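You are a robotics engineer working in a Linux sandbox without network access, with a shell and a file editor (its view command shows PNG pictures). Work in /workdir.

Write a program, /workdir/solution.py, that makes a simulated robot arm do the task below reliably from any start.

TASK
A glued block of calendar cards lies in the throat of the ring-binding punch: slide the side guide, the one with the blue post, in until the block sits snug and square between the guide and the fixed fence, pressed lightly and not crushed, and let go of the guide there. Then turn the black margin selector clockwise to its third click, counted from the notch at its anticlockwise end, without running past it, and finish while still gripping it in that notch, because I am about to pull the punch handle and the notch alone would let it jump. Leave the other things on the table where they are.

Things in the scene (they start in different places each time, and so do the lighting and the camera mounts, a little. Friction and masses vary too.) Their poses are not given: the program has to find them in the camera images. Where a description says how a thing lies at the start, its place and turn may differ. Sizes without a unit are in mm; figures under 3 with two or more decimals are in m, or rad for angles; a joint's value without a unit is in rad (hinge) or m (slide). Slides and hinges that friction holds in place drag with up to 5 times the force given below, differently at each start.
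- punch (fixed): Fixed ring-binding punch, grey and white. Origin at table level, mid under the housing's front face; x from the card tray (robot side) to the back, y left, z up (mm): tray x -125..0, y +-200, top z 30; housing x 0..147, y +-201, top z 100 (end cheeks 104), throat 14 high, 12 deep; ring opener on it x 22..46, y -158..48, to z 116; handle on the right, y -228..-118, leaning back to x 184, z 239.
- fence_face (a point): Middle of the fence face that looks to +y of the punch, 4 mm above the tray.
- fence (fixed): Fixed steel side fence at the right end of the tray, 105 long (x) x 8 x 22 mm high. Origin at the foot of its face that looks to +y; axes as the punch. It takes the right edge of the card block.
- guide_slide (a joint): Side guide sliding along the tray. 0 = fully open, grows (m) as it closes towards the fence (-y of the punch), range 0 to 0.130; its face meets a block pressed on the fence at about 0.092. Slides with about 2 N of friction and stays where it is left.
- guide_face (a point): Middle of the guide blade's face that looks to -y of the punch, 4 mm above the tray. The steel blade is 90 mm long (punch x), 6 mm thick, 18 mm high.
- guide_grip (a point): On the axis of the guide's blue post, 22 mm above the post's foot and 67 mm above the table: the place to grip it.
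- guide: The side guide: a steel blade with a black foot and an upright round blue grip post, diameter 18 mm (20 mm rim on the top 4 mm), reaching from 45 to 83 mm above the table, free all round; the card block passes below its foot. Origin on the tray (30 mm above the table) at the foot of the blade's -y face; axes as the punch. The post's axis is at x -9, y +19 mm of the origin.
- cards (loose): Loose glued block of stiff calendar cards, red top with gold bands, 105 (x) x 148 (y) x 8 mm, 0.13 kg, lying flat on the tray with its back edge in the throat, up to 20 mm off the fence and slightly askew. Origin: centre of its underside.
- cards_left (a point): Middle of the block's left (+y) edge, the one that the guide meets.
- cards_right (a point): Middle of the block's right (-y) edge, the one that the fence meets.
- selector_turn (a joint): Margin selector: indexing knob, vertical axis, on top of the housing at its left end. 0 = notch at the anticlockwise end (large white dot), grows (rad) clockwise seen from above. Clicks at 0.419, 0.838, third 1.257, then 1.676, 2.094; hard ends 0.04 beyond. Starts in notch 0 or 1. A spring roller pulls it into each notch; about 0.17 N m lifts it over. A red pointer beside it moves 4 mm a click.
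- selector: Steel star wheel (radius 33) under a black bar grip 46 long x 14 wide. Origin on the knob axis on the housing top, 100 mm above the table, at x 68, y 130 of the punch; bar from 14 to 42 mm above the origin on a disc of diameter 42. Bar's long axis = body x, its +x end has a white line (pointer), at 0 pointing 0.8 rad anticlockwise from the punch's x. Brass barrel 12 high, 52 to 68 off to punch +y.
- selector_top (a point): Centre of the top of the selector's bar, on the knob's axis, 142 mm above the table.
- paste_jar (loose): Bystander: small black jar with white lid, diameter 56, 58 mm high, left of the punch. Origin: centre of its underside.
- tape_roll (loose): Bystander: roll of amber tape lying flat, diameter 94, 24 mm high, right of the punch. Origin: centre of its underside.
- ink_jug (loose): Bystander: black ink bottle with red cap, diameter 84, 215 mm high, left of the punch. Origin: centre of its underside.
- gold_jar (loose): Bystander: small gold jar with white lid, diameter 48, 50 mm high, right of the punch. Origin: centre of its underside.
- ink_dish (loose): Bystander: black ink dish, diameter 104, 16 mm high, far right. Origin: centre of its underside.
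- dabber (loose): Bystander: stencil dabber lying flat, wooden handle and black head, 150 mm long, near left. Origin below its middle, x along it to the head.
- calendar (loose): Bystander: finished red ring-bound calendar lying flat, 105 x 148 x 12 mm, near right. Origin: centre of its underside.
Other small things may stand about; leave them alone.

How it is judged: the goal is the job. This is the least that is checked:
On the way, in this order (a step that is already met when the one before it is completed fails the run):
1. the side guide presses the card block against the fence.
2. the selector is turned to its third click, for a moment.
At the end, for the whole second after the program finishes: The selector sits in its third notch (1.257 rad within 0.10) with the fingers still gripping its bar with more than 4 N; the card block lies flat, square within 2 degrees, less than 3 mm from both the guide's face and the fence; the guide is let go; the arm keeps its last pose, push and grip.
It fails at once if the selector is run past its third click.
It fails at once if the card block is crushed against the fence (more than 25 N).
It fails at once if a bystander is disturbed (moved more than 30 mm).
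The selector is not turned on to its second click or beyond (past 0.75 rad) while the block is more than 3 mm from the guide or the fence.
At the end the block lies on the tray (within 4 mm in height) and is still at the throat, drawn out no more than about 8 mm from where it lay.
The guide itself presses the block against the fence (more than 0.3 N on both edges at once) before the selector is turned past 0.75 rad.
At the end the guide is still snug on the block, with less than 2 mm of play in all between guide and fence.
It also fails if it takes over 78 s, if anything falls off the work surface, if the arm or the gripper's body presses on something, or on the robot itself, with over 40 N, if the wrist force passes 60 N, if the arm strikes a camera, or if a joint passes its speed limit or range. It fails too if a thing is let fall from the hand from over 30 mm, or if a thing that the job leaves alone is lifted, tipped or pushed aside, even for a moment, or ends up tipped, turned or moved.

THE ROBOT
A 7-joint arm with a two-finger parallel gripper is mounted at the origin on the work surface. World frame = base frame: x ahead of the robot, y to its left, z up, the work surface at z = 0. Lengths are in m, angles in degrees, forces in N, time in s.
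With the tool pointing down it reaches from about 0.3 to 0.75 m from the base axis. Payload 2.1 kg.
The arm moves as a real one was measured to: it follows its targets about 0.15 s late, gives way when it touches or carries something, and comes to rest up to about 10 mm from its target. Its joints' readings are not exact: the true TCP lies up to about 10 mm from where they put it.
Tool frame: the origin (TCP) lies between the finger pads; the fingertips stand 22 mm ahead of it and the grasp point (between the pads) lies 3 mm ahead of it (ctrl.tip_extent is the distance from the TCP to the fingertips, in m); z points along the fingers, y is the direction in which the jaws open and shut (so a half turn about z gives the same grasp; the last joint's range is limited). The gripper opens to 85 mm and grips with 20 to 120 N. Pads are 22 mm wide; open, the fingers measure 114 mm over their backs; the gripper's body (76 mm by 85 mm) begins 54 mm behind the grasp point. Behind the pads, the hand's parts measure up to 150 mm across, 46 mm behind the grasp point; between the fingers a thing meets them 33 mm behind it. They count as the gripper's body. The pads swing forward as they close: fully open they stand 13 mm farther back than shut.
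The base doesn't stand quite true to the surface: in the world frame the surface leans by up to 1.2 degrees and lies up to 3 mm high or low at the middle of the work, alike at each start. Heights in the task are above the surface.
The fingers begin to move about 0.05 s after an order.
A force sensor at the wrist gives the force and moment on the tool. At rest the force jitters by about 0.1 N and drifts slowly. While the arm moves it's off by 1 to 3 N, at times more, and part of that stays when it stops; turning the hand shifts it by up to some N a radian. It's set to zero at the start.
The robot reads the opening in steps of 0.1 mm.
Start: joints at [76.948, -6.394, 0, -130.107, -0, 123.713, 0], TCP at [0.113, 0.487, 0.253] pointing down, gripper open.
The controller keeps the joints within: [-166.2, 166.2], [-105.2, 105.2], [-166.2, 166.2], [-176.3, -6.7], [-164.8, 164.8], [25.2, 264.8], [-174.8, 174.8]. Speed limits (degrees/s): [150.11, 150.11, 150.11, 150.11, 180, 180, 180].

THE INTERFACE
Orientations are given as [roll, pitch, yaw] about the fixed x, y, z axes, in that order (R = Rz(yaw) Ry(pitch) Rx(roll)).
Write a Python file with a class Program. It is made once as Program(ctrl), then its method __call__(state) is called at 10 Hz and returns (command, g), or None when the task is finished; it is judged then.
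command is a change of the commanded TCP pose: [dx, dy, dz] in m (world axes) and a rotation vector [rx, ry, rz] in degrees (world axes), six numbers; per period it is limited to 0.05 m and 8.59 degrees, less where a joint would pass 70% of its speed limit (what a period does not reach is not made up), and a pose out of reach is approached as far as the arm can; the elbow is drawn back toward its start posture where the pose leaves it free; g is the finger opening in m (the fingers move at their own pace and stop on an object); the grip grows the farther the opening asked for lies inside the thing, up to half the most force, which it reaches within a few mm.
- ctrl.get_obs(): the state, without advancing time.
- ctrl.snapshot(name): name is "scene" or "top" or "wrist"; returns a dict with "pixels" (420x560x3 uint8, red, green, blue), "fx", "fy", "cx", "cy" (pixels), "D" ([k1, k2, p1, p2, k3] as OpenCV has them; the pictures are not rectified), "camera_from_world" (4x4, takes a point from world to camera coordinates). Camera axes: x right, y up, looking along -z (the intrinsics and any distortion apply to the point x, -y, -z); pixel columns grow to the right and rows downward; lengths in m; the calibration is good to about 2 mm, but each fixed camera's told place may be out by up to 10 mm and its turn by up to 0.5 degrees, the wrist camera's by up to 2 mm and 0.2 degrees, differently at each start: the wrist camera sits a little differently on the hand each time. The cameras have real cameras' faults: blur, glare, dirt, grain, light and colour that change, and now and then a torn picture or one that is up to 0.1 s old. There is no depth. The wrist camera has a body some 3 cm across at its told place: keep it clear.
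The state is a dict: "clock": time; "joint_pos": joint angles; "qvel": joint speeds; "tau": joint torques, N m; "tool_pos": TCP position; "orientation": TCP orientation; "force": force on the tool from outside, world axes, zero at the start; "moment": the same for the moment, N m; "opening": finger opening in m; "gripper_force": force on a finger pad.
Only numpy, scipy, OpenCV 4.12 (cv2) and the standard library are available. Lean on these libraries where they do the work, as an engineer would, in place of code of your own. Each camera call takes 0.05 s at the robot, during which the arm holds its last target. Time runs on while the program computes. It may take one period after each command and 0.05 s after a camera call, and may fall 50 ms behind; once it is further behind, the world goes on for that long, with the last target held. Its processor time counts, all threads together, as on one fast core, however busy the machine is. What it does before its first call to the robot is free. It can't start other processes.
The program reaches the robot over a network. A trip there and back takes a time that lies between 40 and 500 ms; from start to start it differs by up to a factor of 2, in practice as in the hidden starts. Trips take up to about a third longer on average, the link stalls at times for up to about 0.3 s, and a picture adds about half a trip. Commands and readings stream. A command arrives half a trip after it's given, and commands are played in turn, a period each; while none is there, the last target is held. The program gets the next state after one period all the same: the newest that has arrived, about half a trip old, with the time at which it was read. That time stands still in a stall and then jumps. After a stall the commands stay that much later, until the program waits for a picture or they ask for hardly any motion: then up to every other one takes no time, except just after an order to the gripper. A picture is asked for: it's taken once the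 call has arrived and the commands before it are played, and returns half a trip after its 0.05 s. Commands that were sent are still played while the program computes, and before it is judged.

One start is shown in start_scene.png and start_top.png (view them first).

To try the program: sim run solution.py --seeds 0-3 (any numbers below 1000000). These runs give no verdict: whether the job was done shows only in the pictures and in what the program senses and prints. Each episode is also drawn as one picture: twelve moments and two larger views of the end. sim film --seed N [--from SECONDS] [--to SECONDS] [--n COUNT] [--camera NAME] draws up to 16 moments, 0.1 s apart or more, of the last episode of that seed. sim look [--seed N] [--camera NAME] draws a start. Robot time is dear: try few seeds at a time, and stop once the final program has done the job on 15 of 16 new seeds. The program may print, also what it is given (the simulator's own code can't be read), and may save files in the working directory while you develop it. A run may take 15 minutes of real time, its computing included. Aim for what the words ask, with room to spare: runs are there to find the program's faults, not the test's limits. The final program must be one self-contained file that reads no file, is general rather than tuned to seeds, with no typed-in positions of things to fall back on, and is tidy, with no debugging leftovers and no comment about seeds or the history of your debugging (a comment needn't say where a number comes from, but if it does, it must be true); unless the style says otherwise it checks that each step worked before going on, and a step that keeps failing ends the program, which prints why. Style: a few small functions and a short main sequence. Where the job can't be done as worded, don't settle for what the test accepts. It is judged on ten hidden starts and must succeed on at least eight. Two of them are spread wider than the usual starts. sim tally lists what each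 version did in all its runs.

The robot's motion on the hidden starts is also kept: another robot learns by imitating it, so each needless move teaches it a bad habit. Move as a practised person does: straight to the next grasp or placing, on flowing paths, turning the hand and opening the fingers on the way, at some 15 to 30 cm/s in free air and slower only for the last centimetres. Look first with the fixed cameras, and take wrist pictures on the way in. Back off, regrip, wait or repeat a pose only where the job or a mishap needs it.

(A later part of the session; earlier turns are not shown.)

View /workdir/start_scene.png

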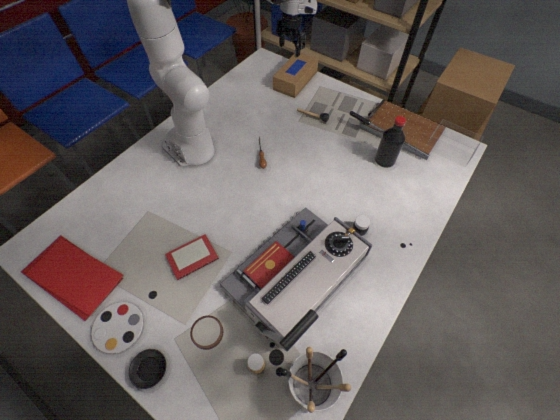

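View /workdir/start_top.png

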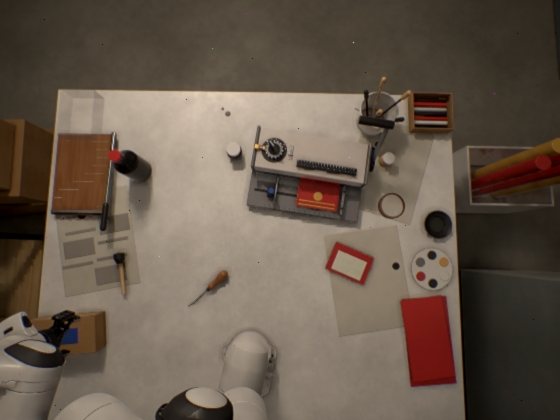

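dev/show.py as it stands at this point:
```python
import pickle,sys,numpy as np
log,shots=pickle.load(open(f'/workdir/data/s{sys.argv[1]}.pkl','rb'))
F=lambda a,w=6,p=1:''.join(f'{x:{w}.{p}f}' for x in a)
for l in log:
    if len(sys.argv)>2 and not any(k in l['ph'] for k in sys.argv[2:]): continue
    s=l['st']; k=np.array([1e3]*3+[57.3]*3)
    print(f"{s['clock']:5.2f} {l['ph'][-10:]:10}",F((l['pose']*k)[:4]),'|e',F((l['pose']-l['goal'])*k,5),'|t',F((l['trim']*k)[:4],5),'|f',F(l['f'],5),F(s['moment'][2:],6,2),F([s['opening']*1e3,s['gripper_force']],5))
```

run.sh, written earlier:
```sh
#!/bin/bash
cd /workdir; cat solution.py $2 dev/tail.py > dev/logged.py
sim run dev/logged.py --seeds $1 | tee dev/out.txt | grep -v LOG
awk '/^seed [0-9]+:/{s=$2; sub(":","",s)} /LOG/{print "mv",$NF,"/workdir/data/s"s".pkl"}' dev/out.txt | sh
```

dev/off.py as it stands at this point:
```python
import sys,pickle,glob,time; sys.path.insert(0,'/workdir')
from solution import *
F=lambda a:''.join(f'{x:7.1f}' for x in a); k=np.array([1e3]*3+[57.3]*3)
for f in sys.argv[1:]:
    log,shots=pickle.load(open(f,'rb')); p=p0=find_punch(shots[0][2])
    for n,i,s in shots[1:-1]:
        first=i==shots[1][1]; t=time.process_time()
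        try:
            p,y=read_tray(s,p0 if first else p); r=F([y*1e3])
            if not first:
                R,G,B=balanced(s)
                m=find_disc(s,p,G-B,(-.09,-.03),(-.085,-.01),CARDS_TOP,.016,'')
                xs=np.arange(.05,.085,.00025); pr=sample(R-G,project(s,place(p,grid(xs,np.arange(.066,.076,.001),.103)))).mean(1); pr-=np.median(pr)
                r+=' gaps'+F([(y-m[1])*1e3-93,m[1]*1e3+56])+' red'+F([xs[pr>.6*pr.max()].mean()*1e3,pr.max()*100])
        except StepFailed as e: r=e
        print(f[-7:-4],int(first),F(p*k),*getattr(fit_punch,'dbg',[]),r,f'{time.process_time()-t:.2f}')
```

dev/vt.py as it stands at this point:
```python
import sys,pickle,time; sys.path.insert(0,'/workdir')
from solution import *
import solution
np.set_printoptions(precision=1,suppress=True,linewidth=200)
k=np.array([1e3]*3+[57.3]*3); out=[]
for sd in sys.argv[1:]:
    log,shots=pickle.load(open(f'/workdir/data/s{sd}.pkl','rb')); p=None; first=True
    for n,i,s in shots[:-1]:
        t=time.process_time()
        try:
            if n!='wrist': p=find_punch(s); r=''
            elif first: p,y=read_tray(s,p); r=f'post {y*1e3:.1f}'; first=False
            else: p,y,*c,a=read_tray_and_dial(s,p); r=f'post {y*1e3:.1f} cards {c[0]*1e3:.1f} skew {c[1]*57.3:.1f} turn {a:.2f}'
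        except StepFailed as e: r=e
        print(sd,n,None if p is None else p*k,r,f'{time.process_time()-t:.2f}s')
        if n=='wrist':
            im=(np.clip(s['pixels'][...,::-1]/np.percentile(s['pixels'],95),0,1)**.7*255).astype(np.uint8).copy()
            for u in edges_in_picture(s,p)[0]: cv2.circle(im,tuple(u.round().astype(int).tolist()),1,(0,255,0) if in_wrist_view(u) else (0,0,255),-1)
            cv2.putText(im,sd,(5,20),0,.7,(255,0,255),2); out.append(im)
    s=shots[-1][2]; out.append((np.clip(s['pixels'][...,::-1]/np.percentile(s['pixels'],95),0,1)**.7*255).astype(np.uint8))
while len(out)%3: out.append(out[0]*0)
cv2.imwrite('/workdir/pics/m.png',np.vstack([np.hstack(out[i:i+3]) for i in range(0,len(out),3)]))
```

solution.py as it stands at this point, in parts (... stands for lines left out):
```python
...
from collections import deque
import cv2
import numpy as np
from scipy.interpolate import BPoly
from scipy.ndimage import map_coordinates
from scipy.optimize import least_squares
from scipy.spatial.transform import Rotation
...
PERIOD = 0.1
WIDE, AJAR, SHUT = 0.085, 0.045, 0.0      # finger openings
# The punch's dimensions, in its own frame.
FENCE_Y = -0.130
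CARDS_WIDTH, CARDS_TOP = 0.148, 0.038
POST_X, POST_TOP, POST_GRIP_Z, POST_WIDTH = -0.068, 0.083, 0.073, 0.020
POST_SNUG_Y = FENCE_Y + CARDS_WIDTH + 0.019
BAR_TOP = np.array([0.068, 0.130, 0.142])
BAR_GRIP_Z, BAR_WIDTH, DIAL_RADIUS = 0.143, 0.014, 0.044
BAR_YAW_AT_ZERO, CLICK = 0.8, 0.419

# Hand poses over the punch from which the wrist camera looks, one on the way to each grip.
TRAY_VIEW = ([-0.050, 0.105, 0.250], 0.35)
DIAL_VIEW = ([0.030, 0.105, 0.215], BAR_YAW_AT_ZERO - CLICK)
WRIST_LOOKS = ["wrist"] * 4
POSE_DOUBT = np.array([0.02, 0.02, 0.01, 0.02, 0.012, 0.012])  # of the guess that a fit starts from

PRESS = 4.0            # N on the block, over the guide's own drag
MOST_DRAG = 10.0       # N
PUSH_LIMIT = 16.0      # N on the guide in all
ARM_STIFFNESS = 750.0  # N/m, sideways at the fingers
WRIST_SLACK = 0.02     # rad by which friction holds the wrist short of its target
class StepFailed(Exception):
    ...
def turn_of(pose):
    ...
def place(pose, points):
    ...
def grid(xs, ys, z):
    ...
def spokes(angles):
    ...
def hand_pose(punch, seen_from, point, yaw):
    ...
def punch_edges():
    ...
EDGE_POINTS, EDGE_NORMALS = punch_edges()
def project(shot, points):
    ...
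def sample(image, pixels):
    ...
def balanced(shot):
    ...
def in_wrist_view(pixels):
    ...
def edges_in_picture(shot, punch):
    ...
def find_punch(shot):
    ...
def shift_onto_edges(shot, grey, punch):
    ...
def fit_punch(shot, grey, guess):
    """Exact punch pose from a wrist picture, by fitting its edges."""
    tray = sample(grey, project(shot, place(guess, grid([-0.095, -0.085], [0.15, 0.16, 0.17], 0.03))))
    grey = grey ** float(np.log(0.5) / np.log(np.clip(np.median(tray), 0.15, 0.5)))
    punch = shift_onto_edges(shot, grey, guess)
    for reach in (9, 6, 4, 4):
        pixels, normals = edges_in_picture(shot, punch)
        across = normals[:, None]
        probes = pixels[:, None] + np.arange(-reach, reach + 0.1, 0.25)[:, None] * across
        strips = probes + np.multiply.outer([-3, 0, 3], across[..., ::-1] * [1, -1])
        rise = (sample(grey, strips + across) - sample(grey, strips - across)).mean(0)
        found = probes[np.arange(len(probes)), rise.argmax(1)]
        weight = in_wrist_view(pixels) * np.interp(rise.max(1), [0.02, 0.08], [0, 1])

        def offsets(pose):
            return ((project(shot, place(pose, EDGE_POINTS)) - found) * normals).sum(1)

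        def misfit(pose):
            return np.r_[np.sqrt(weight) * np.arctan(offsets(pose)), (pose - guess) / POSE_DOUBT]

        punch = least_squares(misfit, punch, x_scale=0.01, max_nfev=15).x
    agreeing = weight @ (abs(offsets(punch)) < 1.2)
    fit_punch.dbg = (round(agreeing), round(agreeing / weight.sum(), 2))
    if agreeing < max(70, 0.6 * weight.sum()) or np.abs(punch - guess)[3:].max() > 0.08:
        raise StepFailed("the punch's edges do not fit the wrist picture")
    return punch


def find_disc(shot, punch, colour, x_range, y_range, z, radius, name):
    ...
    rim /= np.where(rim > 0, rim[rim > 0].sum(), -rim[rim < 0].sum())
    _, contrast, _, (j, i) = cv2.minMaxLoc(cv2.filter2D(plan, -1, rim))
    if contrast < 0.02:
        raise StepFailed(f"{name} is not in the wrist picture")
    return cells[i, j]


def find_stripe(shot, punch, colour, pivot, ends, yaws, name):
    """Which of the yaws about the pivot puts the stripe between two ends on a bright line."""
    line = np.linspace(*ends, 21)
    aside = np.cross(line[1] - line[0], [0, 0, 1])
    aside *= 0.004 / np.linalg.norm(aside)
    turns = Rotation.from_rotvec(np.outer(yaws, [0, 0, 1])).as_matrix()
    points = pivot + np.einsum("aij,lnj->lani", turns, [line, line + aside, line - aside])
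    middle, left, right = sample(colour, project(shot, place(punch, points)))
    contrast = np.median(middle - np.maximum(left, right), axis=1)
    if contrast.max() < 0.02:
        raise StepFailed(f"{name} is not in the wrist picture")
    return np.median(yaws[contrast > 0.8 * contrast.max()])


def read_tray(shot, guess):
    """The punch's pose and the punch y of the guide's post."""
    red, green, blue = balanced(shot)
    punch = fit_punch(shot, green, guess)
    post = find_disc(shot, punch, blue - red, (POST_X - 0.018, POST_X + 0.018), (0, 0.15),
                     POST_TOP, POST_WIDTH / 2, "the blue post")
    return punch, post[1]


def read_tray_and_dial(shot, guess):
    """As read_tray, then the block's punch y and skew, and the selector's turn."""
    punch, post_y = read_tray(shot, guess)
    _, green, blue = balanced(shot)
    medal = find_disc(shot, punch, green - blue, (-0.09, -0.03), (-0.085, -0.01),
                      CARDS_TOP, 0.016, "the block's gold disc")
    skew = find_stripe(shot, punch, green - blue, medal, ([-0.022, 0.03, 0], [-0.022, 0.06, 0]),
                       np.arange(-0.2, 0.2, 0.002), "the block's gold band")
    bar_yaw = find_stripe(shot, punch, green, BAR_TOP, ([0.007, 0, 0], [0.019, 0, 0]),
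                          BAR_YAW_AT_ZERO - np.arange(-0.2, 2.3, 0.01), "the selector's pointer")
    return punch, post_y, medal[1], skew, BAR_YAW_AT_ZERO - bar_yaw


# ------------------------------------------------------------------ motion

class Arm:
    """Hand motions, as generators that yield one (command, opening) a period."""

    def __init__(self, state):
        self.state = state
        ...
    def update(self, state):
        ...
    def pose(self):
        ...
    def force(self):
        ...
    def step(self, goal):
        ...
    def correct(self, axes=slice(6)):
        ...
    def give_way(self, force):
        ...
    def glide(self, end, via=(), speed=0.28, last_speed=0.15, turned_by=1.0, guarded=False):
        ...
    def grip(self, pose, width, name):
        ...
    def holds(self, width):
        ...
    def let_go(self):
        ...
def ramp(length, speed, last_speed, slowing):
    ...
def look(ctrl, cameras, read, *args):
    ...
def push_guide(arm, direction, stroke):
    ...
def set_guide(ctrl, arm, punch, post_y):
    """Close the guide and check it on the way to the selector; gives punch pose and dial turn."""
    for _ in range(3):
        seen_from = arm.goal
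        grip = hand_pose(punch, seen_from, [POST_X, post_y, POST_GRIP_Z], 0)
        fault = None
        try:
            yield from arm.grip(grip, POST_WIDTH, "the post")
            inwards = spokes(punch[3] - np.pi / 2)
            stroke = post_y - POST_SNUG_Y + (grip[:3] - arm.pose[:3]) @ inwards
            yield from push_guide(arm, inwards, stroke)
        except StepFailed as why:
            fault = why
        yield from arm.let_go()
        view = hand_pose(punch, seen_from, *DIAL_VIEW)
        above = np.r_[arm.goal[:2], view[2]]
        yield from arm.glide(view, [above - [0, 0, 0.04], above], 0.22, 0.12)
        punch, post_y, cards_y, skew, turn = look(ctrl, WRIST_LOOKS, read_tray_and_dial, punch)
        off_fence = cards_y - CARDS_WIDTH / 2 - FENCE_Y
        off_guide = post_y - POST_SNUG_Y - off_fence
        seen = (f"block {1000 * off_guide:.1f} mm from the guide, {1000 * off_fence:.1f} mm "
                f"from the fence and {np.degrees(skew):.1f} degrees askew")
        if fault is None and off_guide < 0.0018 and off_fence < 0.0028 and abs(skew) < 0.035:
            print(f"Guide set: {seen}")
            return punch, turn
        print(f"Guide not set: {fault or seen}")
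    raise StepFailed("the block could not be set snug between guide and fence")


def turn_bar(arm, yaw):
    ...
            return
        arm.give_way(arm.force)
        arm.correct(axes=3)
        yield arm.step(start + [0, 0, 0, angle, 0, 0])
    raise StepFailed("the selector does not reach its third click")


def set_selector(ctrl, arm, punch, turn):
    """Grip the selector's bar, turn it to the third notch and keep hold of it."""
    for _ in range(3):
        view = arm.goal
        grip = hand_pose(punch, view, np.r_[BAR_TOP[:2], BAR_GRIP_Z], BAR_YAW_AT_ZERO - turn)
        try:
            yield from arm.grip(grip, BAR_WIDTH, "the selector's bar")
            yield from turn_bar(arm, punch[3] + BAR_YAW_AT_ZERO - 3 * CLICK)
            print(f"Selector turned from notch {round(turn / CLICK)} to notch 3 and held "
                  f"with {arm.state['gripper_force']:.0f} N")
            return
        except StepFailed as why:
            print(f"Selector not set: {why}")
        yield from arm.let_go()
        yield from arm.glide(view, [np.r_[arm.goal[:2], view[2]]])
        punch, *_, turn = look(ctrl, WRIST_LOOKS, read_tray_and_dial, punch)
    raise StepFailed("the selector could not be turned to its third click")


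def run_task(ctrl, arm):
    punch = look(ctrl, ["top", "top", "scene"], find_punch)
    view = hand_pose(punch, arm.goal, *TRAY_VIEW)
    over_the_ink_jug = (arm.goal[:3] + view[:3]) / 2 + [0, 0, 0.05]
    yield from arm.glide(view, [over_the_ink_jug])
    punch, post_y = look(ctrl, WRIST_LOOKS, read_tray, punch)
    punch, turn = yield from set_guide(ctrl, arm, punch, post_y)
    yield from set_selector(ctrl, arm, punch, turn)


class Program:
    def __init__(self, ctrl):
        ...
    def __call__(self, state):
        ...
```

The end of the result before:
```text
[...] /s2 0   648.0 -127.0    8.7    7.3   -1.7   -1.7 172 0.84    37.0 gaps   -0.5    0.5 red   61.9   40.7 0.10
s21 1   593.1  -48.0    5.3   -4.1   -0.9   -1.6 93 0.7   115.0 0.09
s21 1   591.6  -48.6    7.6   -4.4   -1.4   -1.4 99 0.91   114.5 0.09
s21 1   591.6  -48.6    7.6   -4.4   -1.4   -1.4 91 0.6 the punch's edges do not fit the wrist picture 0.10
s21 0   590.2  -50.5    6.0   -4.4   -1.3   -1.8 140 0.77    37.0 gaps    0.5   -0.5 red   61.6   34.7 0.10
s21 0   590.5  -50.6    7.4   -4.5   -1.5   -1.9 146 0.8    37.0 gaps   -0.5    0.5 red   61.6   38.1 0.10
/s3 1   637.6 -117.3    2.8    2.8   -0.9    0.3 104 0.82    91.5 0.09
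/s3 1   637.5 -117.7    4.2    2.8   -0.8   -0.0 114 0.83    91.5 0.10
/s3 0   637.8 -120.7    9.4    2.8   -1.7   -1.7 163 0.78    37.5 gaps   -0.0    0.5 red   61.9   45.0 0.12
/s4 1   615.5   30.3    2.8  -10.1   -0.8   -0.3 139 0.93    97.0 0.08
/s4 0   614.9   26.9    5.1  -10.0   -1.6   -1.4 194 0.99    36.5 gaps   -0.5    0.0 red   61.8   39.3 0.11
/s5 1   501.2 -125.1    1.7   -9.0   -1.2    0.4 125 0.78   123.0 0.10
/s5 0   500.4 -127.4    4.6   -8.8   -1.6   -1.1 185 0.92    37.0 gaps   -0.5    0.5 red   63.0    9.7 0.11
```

```bash
cd /workdir; python3 - <<'E'
s=open('solution.py').read()
def rep(a,b):
    global s
    assert s.count(a)==1,a
    s=s.replace(a,b)
def between(a,b,new):
    global s
    i=s.index(a); j=s.index(b,i); s=s[:i]+new+s[j:]
between('def find_stripe','def read_tray(','''def find_cards(shot, punch, gold):
    """Punch y of the block's middle, by its gold disc, and its skew, by its gold band."""
    disc = find_disc(shot, punch, gold, (-0.09, -0.03), (-0.085, -0.01), CARDS_TOP, 0.016,
                     "the block's gold disc")
    skews = np.arange(-0.2, 0.2, 0.002)
    turns = Rotation.from_rotvec(np.outer(skews, [0, 0, 1])).as_matrix()
    lines = grid([-0.026, -0.022, -0.018], np.linspace(0.03, 0.06, 21), 0)
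    points = disc + np.einsum("aij,lnj->lani", turns, lines)
    before, band, behind = sample(gold, project(shot, place(punch, points)))
    contrast = np.median(band - np.maximum(before, behind), axis=1)
    if contrast.max() < 0.015:
        raise StepFailed("the block's gold band is not in the wrist picture")
    return disc[1], np.median(skews[contrast > 0.8 * contrast.max()])


def find_notch(shot, punch, redness):
    """The notch that the selector is in, by the red pointer beside it."""
    notches = np.arange(-2, 7, 0.05)
    scale = grid(POINTER_X + POINTER_STEP * notches, np.arange(0.066, 0.076, 0.001), 0.103)
    profile = sample(redness, project(shot, place(punch, scale))).mean(1)
    profile -= np.median(profile)
    if profile.max() < 0.03:
        raise StepFailed("the selector's red pointer is not in the wrist picture")
    return max(round(np.median(notches[profile > 0.6 * profile.max()])), 0)


''')
between('def read_tray_and_dial','# ------------------------------------------------------------------ motion','''def read_tray_and_dial(shot, guess):
    """As read_tray, then the block's punch y and skew, and the selector's notch."""
    punch, post_y = read_tray(shot, guess)
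    red, green, blue = balanced(shot)
    cards_y, skew = find_cards(shot, punch, green - blue)
    return punch, post_y, cards_y, skew, find_notch(shot, punch, red - green)


''')
between('    tray = sample(grey','    punch = shift_onto','''    patch = grid([-0.095, -0.085], [0.15, 0.16, 0.17], 0.03)
    tray = np.clip(np.median(sample(grey, project(shot, place(guess, patch)))), 0.15, 0.5)
    grey = grey ** float(np.log(0.5) / np.log(tray))  # lifts a dark picture's tray to mid grey
''')
rep("    fit_punch.dbg = (round(agreeing), round(agreeing / weight.sum(), 2))\n","")
rep("CLICK = 0.8, 0.419\n","CLICK = 0.8, 0.419\nPOINTER_X, POINTER_STEP = 0.0577, 0.004\n")
rep("skew, turn = look","skew, notch = look"); rep("return punch, turn","return punch, notch"); rep("punch pose and dial turn","punch pose and notch")
rep("def set_selector(ctrl, arm, punch, turn)","def set_selector(ctrl, arm, punch, notch)")
rep("        grip = hand_pose(punch, view, np.r_[BAR_TOP[:2], BAR_GRIP_Z], BAR_YAW_AT_ZERO - turn)","        bar_yaw = BAR_YAW_AT_ZERO - min(notch, 3) * CLICK\n        grip = hand_pose(punch, view, np.r_[BAR_TOP[:2], BAR_GRIP_Z], bar_yaw)")
rep("{round(turn / CLICK)}","{notch}"); rep("*_, turn =","*_, notch ="); rep("punch, turn = yield","punch, notch = yield"); rep("arm, punch, turn)","arm, punch, notch)")
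rep("off_guide < 0.0018","off_guide < 0.0019")
open('solution.py','w').write(s)
o=open('dev/off.py').read()
o=o.replace("from solution import *","exec(open('/workdir/solution.py').read().replace('    if agreeing <','    fit_punch.dbg = (round(agreeing), round(agreeing / weight.sum(), 2))\\n    if agreeing <'))")
open('dev/off.py','w').write(o)
E
cat > dev/sum.py <<'E'
import pickle,sys,numpy as np
for sd in sys.argv[1:]:
    log,shots=pickle.load(open(f'/workdir/data/s{sd}.pkl','rb'))
    P=[l for l in log if 'push' in l['ph'] or 'guide/let_go' in l['ph']]; T=[l for l in log if 'turn_bar' in l['ph']]+log[-1:]
    yaw=P[0]['goal'][3]; d=np.array([np.sin(yaw),-np.cos(yaw),0])
    x=np.array([l['pose'][:3]@d for l in P])*1e3; f=np.array([-l['f']@d for l in P]); dx=np.diff(x); mv=np.where(dx>.8)[0]
    m=np.array([l['st']['moment'][2] for l in T]); y=np.degrees([l['pose'][3]-T[-1]['goal'][3] for l in T]); j=np.where(np.diff(m)>.12)[0]
    print(f"{sd:>4} stroke {x.max()-x[0]:.0f} drag {np.median(f[mv+1]):.1f} peak {f.max():.1f} last steps {dx[mv[-1]-2:mv[-1]+2].round(1)} back {x.max()-x[-1]:.1f} | clicks at {((y[j]+y[j+1])/2).round(0)} end {y[-1]:.1f} min {y.min():.1f} Mz {m[-1]:.2f} Fturn {max(np.linalg.norm(l['f']) for l in T):.0f} open {T[-1]['st']['opening']*1e3:.1f}")
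E
dev/run.sh 3,4,21,22; python3 dev/sum.py 3 4 21 22; python3 dev/off.py data/s{3,4,21,22}.pkl; python3 dev/vt.py 3 4 21 22 >/dev/null; python3 dev/show.py 4 push let_go set_sel
```

View /workdir/pics/m.png

```text
seed 3: ran (15.83 s, 0.1 s of it while the program computed)
  peaks (forces smoothed over 0.04 s; joint_speed as a share of its limit): {'wrist_N': 16.38, 'joint_speed': 0.26}
  printed:
    Guide set: block 0.5 mm from the guide, -0.5 mm from the fence and 0.4 degrees askew
    Selector turned from notch 1 to notch 3 and held with 63 N
seed 4: ran (16.72 s)
  peaks (forces smoothed over 0.04 s; joint_speed as a share of its limit): {'wrist_N': 16.36, 'joint_speed': 0.3}
  printed:
    Guide set: block -0.5 mm from the guide, 0.0 mm from the fence and 0.0 degrees askew
    Selector turned from notch 1 to notch 3 and held with 63 N
seed 21: ran (17.39 s, 0.17 s of it while the program computed)
  peaks (forces smoothed over 0.04 s; joint_speed as a share of its limit): {'wrist_N': 11.21, 'joint_speed': 0.26}
  printed:
    Looking again: the block's gold band is not in the wrist picture
    Looking again: the block's gold band is not in the wrist picture
    Guide set: block -1.0 mm from the guide, 0.5 mm from the fence and -0.1 degrees askew
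    Selector turned from notch 1 to notch 3 and held with 62 N
seed 22: ran (17.72 s, 0.06 s of it while the program computed)
  peaks (forces smoothed over 0.04 s; joint_speed as a share of its limit): {'wrist_N': 16.54, 'joint_speed': 0.28}
  printed:
    Guide set: block -0.0 mm from the guide, -0.5 mm from the fence and -0.1 degrees askew
    Selector turned from notch 0 to notch 3 and held with 62 N
seed 3 drawn, picture: /workdir/pics/film_16_3.png
seed 4 drawn, picture: /workdir/pics/film_16_4.png
seed 21 drawn, picture: /workdir/pics/film_16_21.png
seed 22 drawn, picture: /workdir/pics/film_16_22.png
4 run
   3 stroke 55 drag 6.7 peak 13.5 last steps [1.2 0.5 2.3 0.5] back 0.1 | clicks at [48. 26.  0.] end 0.0 min 0.0 Mz 0.09 Fturn 7 open 12.7
   4 stroke 63 drag 8.6 peak 16.3 last steps [1.4 1.3 1.4 0. ] back 0.2 | clicks at [48. 25.  0.] end -0.2 min -0.2 Mz 0.24 Fturn 5 open 12.9
  21 stroke 77 drag 3.3 peak 10.9 last steps [1.7 1.4 0.9 0. ] back 0.3 | clicks at [48. 25.  0.] end -0.1 min -0.1 Mz 0.18 Fturn 8 open 12.7
  22 stroke 63 drag 8.3 peak 16.5 last steps [0.6 1.4 1.6 0.7] back 0.6 | clicks at [72. 46. 22.  1.] end -0.3 min -0.3 Mz 0.25 Fturn 6 open 12.9
/s3 1   637.4 -117.7    6.2    2.7   -1.1   -1.1 149 0.83    91.0 0.11
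/s3 0   637.7 -119.9    8.5    2.8   -1.5   -1.8 167 0.85    37.0 gaps    0.5   -0.5 red   61.9   45.5 0.13
/s4 1   614.9   29.9    4.9  -10.3   -1.3   -0.6 159 0.9    96.0 0.11
/s4 0   614.9   27.0    5.4  -10.0   -1.6   -1.5 192 0.99    36.5 gaps   -0.5    0.0 red   61.6   38.7 0.12
s21 1   589.5  -46.5    5.7   -5.3   -0.6   -1.6 99 0.64   112.5 0.11
s21 0   590.8  -50.6    7.1   -4.5   -1.4   -1.9 144 0.8    37.0 gaps   -0.5    0.5 red   61.5   48.2 0.10
s21 0   590.8  -50.6    7.1   -4.5   -1.4   -1.9 76 0.56 the punch's edges do not fit the wrist picture 0.13
s21 0   590.2  -50.9    8.0   -4.5   -1.6   -1.8 149 0.79    36.5 gaps   -1.5    1.0 red   61.6   46.5 0.11
s22 1   566.1 -160.3    1.2    3.9   -0.2   -0.3 95 0.71    96.5 0.11
s22 0   567.3 -165.6    5.7    4.5   -1.5   -0.9 127 0.72    36.5 gaps   -0.0   -0.5 red   58.1   53.8 0.11
 5.56 push_guide  566.2 143.9  76.3 -10.4 |e   4.2  4.6  1.7 -0.1  0.7 -0.4 |t   6.4  3.6  1.2 -1.0 |f  -1.9 -1.2  4.9   0.03  16.6 61.5
 5.65 push_guide  566.2 143.9  76.3 -10.4 |e   5.3 10.5  1.6 -0.2  0.8 -0.4 |t   6.4  3.6  1.9 -1.0 |f  -1.9 -1.1  6.0   0.04  16.6 61.5
 5.73 push_guide  566.2 143.9  76.3 -10.5 |e   6.9 19.4  1.6 -0.2  0.9 -0.4 |t   6.4  3.6  2.6 -1.0 |f  -1.9 -1.6  6.6   0.06  16.6 61.7
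 5.87 push_guide  566.2 143.9  76.3 -10.5 |e   8.5 28.2  1.6 -0.3  1.0 -0.3 |t   6.3  3.6  3.4 -1.0 |f  -2.0 -1.7  6.4   0.08  16.6 61.8
 5.97 push_guide  566.2 143.8  76.3 -10.6 |e  10.1 37.0  1.6 -0.3  1.1 -0.3 |t   6.3  3.6  4.1 -1.0 |f  -2.3 -0.9  6.1   0.09  16.6 61.9
 6.06 push_guide  566.2 143.6  76.3 -10.7 |e  11.6 44.8  1.7 -0.4  1.2 -0.3 |t   6.1  3.6  4.7 -1.0 |f  -2.6  1.8  5.6   0.11  16.6 62.0
 6.17 push_guide  566.2 143.2  76.3 -10.8 |e  13.0 52.2  1.7 -0.5  1.4 -0.3 |t   5.9  3.6  5.0 -1.0 |f  -1.6  7.3  3.9   0.09  16.6 62.0
 6.26 push_guide  566.1 142.1  76.3 -10.9 |e  14.0 57.5  1.7 -0.7  1.5 -0.3 |t   5.6  3.6  5.4 -1.0 |f  -1.4  9.5  4.2   0.14  16.6 62.4
 6.36 push_guide  565.0 136.3  76.3 -11.4 |e  13.8 56.0  1.7 -1.1  1.6 -0.3 |t   5.2  3.6  5.8 -1.0 |f  -2.8  9.3  3.6   0.23  16.6 62.6
 6.43 push_guide  563.7 129.1  76.3 -11.5 |e  13.0 51.9  1.7 -1.3  1.6 -0.2 |t   4.8  3.6  5.8 -1.0 |f  -2.8  9.2  2.1   0.28  16.6 62.5
 6.57 push_guide  561.1 115.8  76.3 -11.7 |e  10.8 40.7  1.6 -1.4  1.6 -0.1 |t   4.6  3.6  5.9 -1.0 |f  -1.4  9.2  2.1   0.26  16.6 62.4
 6.67 push_guide  559.5 107.6  76.3 -11.7 |e   9.4 33.9  1.6 -1.4  1.7 -0.1 |t   4.4  3.6  5.9 -1.0 |f  -1.1  8.2  1.3   0.27  16.6 62.5
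 6.77 push_guide  558.2 101.2  76.2 -11.7 |e   8.4 28.9  1.6 -1.4  1.8 -0.1 |t   4.3  3.6  5.9 -1.0 |f  -0.7  8.4  0.4   0.28  16.6 62.7
 6.84 push_guide  557.5  97.5  76.2 -11.7 |e   8.0 26.6  1.6 -1.4  1.8 -0.2 |t   4.3  3.6  5.9 -1.0 |f  -0.1  8.4  0.5   0.26  16.6 62.9
 6.96 push_guide  556.8  93.7  76.2 -11.7 |e   7.4 24.2  1.6 -1.4  1.8 -0.3 |t   4.3  3.6  5.9 -1.0 |f   0.5  8.2  0.5   0.24  16.6 63.0
 7.07 push_guide  556.4  91.9  76.2 -11.7 |e   7.3 23.7  1.6 -1.4  1.8 -0.3 |t   4.3  3.6  5.9 -1.0 |f   0.3  8.3  0.3   0.24  16.6 63.2
 7.17 push_guide  556.2  90.7  76.2 -11.7 |e   7.3 23.9  1.6 -1.4  1.8 -0.4 |t   4.3  3.6  5.9 -1.0 |f   0.8  8.5  0.1   0.23  16.6 63.2
 7.26 push_guide  555.9  89.6  76.2 -11.7 |e   7.4 24.2  1.6 -1.4  1.9 -0.4 |t   4.3  3.6  5.9 -1.0 |f   0.8  8.8  0.4   0.23  16.6 63.3
 7.36 push_guide  555.7  88.3  76.2 -11.7 |e   7.4 24.3  1.6 -1.4  1.9 -0.4 |t   4.3  3.6  5.9 -1.0 |f   1.0  8.7  0.2   0.24  16.6 63.3
 7.47 push_guide  555.4  86.8  76.2 -11.7 |e   7.3 24.1  1.6 -1.4  1.9 -0.4 |t   4.3  3.6  5.9 -1.0 |f   0.7  8.8  0.1   0.24  16.6 63.3
 7.57 push_guide  555.1  85.4  76.2 -11.7 |e   7.3 24.1  1.6 -1.4  1.9 -0.4 |t   4.3  3.6  5.9 -1.0 |f   0.5  8.6  0.3   0.24  16.6 63.3
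 7.66 push_guide  554.9  84.1  76.2 -11.7 |e   7.3 24.2  1.5 -1.4  1.9 -0.4 |t   4.3  3.6  5.9 -1.0 |f   0.6  9.0  0.1   0.24  16.6 63.3
 7.76 push_guide  554.6  82.7  76.2 -11.7 |e   7.3 24.2  1.5 -1.4  1.9 -0.4 |t   4.3  3.6  5.9 -1.0 |f   1.1 10.6  0.0   0.23  16.6 63.3
 7.83 push_guide  554.6  82.7  76.2 -11.6 |e   7.6 25.6  1.6 -1.4  1.9 -0.4 |t   4.3  3.6  5.9 -1.0 |f   1.6  9.9 -1.2   0.22  16.6 63.4
 7.96 push_guide  554.6  82.7  76.2 -11.6 |e   7.8 26.9  1.6 -1.4  2.0 -0.5 |t   4.3  3.6  5.9 -1.0 |f   1.3 11.5 -0.4   0.21  16.6 63.8
 8.07 push_guide  554.6  82.6  76.2 -11.6 |e   8.0 28.2  1.6 -1.4  2.1 -0.5 |t   4.3  3.6  5.9 -1.0 |f   1.6 12.3 -0.6   0.20  16.6 64.1
 8.16 ide/let_go  554.6  82.5  76.2 -11.6 |e   5.8 13.4  4.2 -1.4  2.1 -0.5 |t   4.3  3.6  5.9 -1.0 |f   1.9 13.2 -0.7   0.18  16.6 64.3
 8.27 ide/let_go  554.6  82.5  76.2 -11.6 |e   5.8 13.4  4.2 -1.4  2.2 -0.6 |t   4.3  3.6  5.9 -1.0 |f   1.9 14.5 -0.7   0.18  16.6 64.6
 8.37 ide/let_go  554.6  82.4  76.2 -11.6 |e   5.8 13.3  4.2 -1.4  2.3 -0.6 |t   4.3  3.6  5.9 -1.0 |f   2.1 15.4 -0.8   0.18  16.6 64.8
 8.45 ide/let_go  554.6  82.4  76.2 -11.6 |e   5.8 13.3  4.2 -1.4  2.3 -0.6 |t   4.3  3.6  5.9 -1.0 |f   2.1 16.2 -0.9   0.16  16.6 65.0
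 8.56 ide/let_go  554.5  82.6  76.2 -11.6 |e   5.8 13.5  4.2 -1.3  2.4 -0.6 |t   4.3  3.6  5.9 -1.0 |f   2.1 12.3 -0.2   0.16  16.6 65.7
10.47 grip/glide  635.3 121.5 222.3   8.6 |e -26.4-12.6  6.2 -3.0 -0.0 -0.4 |t  -2.1 -3.7 -0.1  0.6 |f   0.8 -0.6  0.3  -0.00  85.0  0.0
10.96 grip/glide  657.8 130.3 216.2  11.0 |e  -7.4 -5.2  1.7 -0.6 -0.4  1.9 |t  -2.1 -3.7 -0.1  0.6 |f   0.4 -0.2  0.6  -0.00  85.0  0.0
11.05 grip/glide  658.0 130.3 216.4  11.1 |e -14.3 -8.0  5.1 -0.6 -0.4  2.1 |t  -2.1 -3.7 -0.1  0.6 |f   0.2 -0.0  0.7   0.00  84.5  0.0
11.16 grip/glide  658.0 130.4 216.8  11.1 |e -24.0-11.9 10.7 -0.6 -0.3  2.3 |t  -2.1 -3.4 -0.1  0.6 |f  -0.0 -0.3  1.0  -0.00  70.5  0.0
11.25 grip/glide  658.5 130.7 216.4  11.1 |e -34.0-15.8 18.9 -0.6 -0.2  2.5 |t  -1.8 -3.0 -0.1  0.7 |f  -0.2 -0.4  0.8  -0.02  57.3  0.0
11.36 grip/glide  660.6 132.1 214.7  11.2 |e -37.1-16.5 30.7 -0.6 -0.1  2.7 |t  -1.8 -2.7 -0.1  0.8 |f  -0.8 -0.5  0.8  -0.01  45.1  0.0
11.46 grip/glide  665.1 134.8 212.0  11.4 |e -33.7-14.3 40.9 -0.5 -0.1  2.6 |t  -1.8 -2.7 -0.1  0.8 |f   0.1 -0.4  1.0  -0.00  45.0  0.0
11.56 grip/glide  671.8 138.7 207.0  11.6 |e -27.2-10.4 45.8 -0.3 -0.1  2.5 |t  -1.8 -2.7 -0.1  0.8 |f  -0.5 -0.4  1.0   0.00  45.0  0.0
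11.66 grip/glide  679.0 142.9 198.0  11.8 |e -20.1 -6.2 43.3 -0.1 -0.0  2.4 |t  -1.8 -2.7 -0.1  0.8 |f   0.9  0.4  1.4  -0.00  45.0  0.0
11.74 grip/glide  684.0 145.6 186.1  11.9 |e -15.1 -3.5 35.5  0.1 -0.0  2.3 |t  -1.8 -2.7 -0.1  0.8 |f   0.5  0.7  1.0   0.01  45.0  0.0
11.86 grip/glide  687.8 147.0 167.6  12.0 |e -11.3 -2.1 19.4  0.2 -0.0  2.2 |t  -1.0 -2.7 -0.1  0.8 |f  -0.2 -1.0  0.0  -0.01  45.0  0.0
11.96 grip/glide  690.2 147.5 156.7  12.1 |e  -8.9 -1.7  9.5  0.3  0.0  2.1 |t   0.4 -2.5 -0.1  0.7 |f   0.3 -0.7  0.5  -0.01  45.0  0.0
12.05 grip/glide  692.1 147.9 151.8  12.1 |e  -7.0 -1.3  5.1  0.3  0.0  1.8 |t   1.6 -2.3 -0.1  0.7 |f   0.2 -0.8  0.2   0.00  45.0  0.0
12.13 ector/grip  693.1 148.1 150.0  12.2 |e  -6.0 -1.1  3.3  0.4  0.1  1.5 |t   2.7 -2.1 -0.1  0.6 |f   0.1 -0.4  0.5  -0.00  45.0  0.0
12.22 ector/grip  693.9 148.3 149.1  12.2 |e  -5.2 -0.9  2.3  0.4  0.1  1.2 |t   3.6 -1.9 -0.1  0.5 |f   0.1 -0.2  0.5  -0.00  45.0  0.0
12.30 ector/grip  694.8 148.5 148.2  12.2 |e  -4.3 -0.7  1.5  0.4  0.2  0.9 |t   3.6 -1.9 -0.1  0.5 |f   0.0  0.0  0.0   0.00  45.0  0.0
12.42 ector/grip  695.9 148.8 147.5  12.3 |e  -3.2 -0.3  0.7  0.5  0.2  0.5 |t   3.6 -1.9 -0.1  0.5 |f   0.0  0.2  0.3  -0.00  45.0  0.0
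12.56 ector/grip  697.2 149.1 147.4  12.3 |e  -1.9 -0.0  0.7  0.5  0.3  0.1 |t   3.6 -1.9 -0.1  0.5 |f   0.2  0.2  0.1  -0.00  45.0  0.0
12.64 ector/grip  697.8 149.2 147.5  12.3 |e  -1.3  0.1  0.8  0.5  0.3 -0.0 |t   3.6 -1.9 -0.1  0.5 |f   0.1  0.4  0.4   0.00  41.5  0.0
12.76 ector/grip  698.3 149.3 147.7  12.3 |e  -0.8  0.1  0.9  0.5  0.2 -0.1 |t   3.6 -1.9 -0.1  0.5 |f   0.1  0.3  0.4  -0.01  24.2  0.0
12.82 ector/grip  698.4 149.2 147.6  12.4 |e  -0.7  0.1  0.9  0.5  0.2 -0.1 |t   3.6 -2.6  0.2  0.5 |f   0.6 -6.0  3.7  -0.10  14.3  5.3
12.95 r/turn_bar  698.5 148.8 147.8  12.4 |e  -0.6 -0.3  1.1  0.9  0.1 -0.2 |t   3.6 -2.6  0.4 -1.2 |f  -1.8 -0.5  3.0  -0.17  12.9 63.7
13.03 r/turn_bar  698.5 148.8 147.8  12.4 |e  -0.6 -0.3  1.1  1.9  0.1 -0.2 |t   3.5 -2.6  0.6 -1.4 |f  -1.7 -0.1  2.5  -0.16  12.9 63.7
13.16 r/turn_bar  698.5 148.8 147.8  12.4 |e  -0.6 -0.3  1.1  4.0  0.1 -0.2 |t   3.5 -2.6  0.8 -1.5 |f  -1.7 -0.1  2.8  -0.17  12.9 63.7
13.26 r/turn_bar  698.5 148.8 147.8  12.4 |e  -0.6 -0.4  1.1  7.0  0.1 -0.2 |t   3.4 -2.6  1.0 -1.6 |f  -1.9  0.6  2.9  -0.13  12.9 63.7
13.35 r/turn_bar  698.5 148.8 147.8  11.8 |e  -0.6 -0.4  1.1 10.5  0.1 -0.2 |t   3.1 -2.6  1.3 -1.6 |f  -3.7  0.5  4.0   0.18  12.9 63.7
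13.43 r/turn_bar  698.5 148.8 147.8  11.2 |e  -0.6 -0.3  1.1 14.7 -0.0 -0.2 |t   2.8 -2.6  1.7 -1.6 |f  -3.3  0.7  3.7   0.22  12.9 63.7
13.56 r/turn_bar  698.5 148.9 147.9   9.5 |e  -0.6 -0.3  1.1 18.1 -0.2 -0.2 |t   2.6 -2.6  2.0 -1.6 |f  -3.3  0.7  3.4   0.19  12.9 63.6
13.65 r/turn_bar  698.5 149.0 147.9   7.5 |e  -0.6 -0.2  1.1 21.0 -0.3 -0.3 |t   2.3 -2.6  2.2 -1.6 |f  -3.5  1.5  3.1   0.16  12.9 63.6
13.75 r/turn_bar  698.5 149.1 147.9   4.3 |e  -0.6 -0.0  1.2 22.5 -0.4 -0.3 |t   2.1 -2.6  2.3 -1.6 |f  -2.6  0.6  2.1   0.12  12.9 63.4
13.83 r/turn_bar  698.4 149.2 148.0   1.0 |e  -0.7  0.0  1.2 23.4 -0.4 -0.3 |t   2.1 -2.6  2.3 -1.6 |f  -0.8  1.6  1.0   0.08  12.9 63.3
13.95 r/turn_bar  698.4 149.3 148.0  -4.4 |e  -0.7  0.2  1.3 21.6 -0.4 -0.3 |t   2.1 -2.6  2.3 -1.6 |f   0.3  1.8 -0.8  -0.00  12.9 63.1
14.06 r/turn_bar  698.4 149.5 148.0  -9.8 |e  -0.7  0.3  1.3 19.4 -0.4 -0.3 |t   2.1 -2.4  2.3 -1.6 |f   0.9  2.7 -1.1  -0.06  12.9 63.0
14.13 r/turn_bar  698.3 149.6 148.0 -13.3 |e  -0.8  0.4  1.3 18.4 -0.4 -0.4 |t   2.1 -2.2  2.3 -1.6 |f   1.2  2.7 -0.5   0.24  12.9 63.1
14.26 r/turn_bar  698.3 149.7 148.1 -18.7 |e  -0.8  0.5  1.3 14.9 -0.4 -0.4 |t   2.1 -2.1  2.3 -1.6 |f   1.5  2.1 -1.5   0.16  12.9 63.0
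14.32 r/turn_bar  698.4 149.8 148.1 -21.1 |e  -0.7  0.6  1.3 13.7 -0.4 -0.4 |t   2.1 -2.0  2.3 -1.6 |f   1.4  2.4 -1.8   0.12  12.9 63.0
14.46 r/turn_bar  698.4 149.9 148.1 -26.5 |e  -0.7  0.7  1.4  9.2 -0.4 -0.5 |t   2.1 -2.0  2.3 -1.6 |f   1.9  1.6 -1.1   0.03  12.9 63.0
14.54 r/turn_bar  698.4 150.0 148.1 -29.1 |e  -0.7  0.8  1.4  6.9 -0.4 -0.5 |t   2.2 -1.9  2.3 -1.6 |f   1.8  2.1 -1.5  -0.00  12.9 62.9
14.66 r/turn_bar  698.4 150.0 148.1 -32.2 |e  -0.6  0.9  1.4  4.0 -0.4 -0.5 |t   2.4 -1.7  2.2 -1.6 |f   2.6  2.5 -1.8  -0.05  12.9 62.9
14.76 r/turn_bar  698.5 150.1 148.1 -34.1 |e  -0.6  0.9  1.4  2.1 -0.4 -0.5 |t   2.5 -1.7  2.1 -1.6 |f   2.5  1.9 -2.1  -0.07  12.9 62.9
14.84 r/turn_bar  698.5 150.1 148.1 -35.3 |e  -0.6  1.0  1.4  0.9 -0.4 -0.5 |t   2.7 -1.5  2.0 -1.6 |f   2.7  2.5 -2.1  -0.08  12.9 62.9
14.96 r/turn_bar  698.5 150.1 148.1 -36.2 |e  -0.6  1.0  1.4  0.0 -0.4 -0.5 |t   2.7 -1.4  2.0 -1.6 |f   1.5  2.0 -1.7   0.20  12.9 62.9
```

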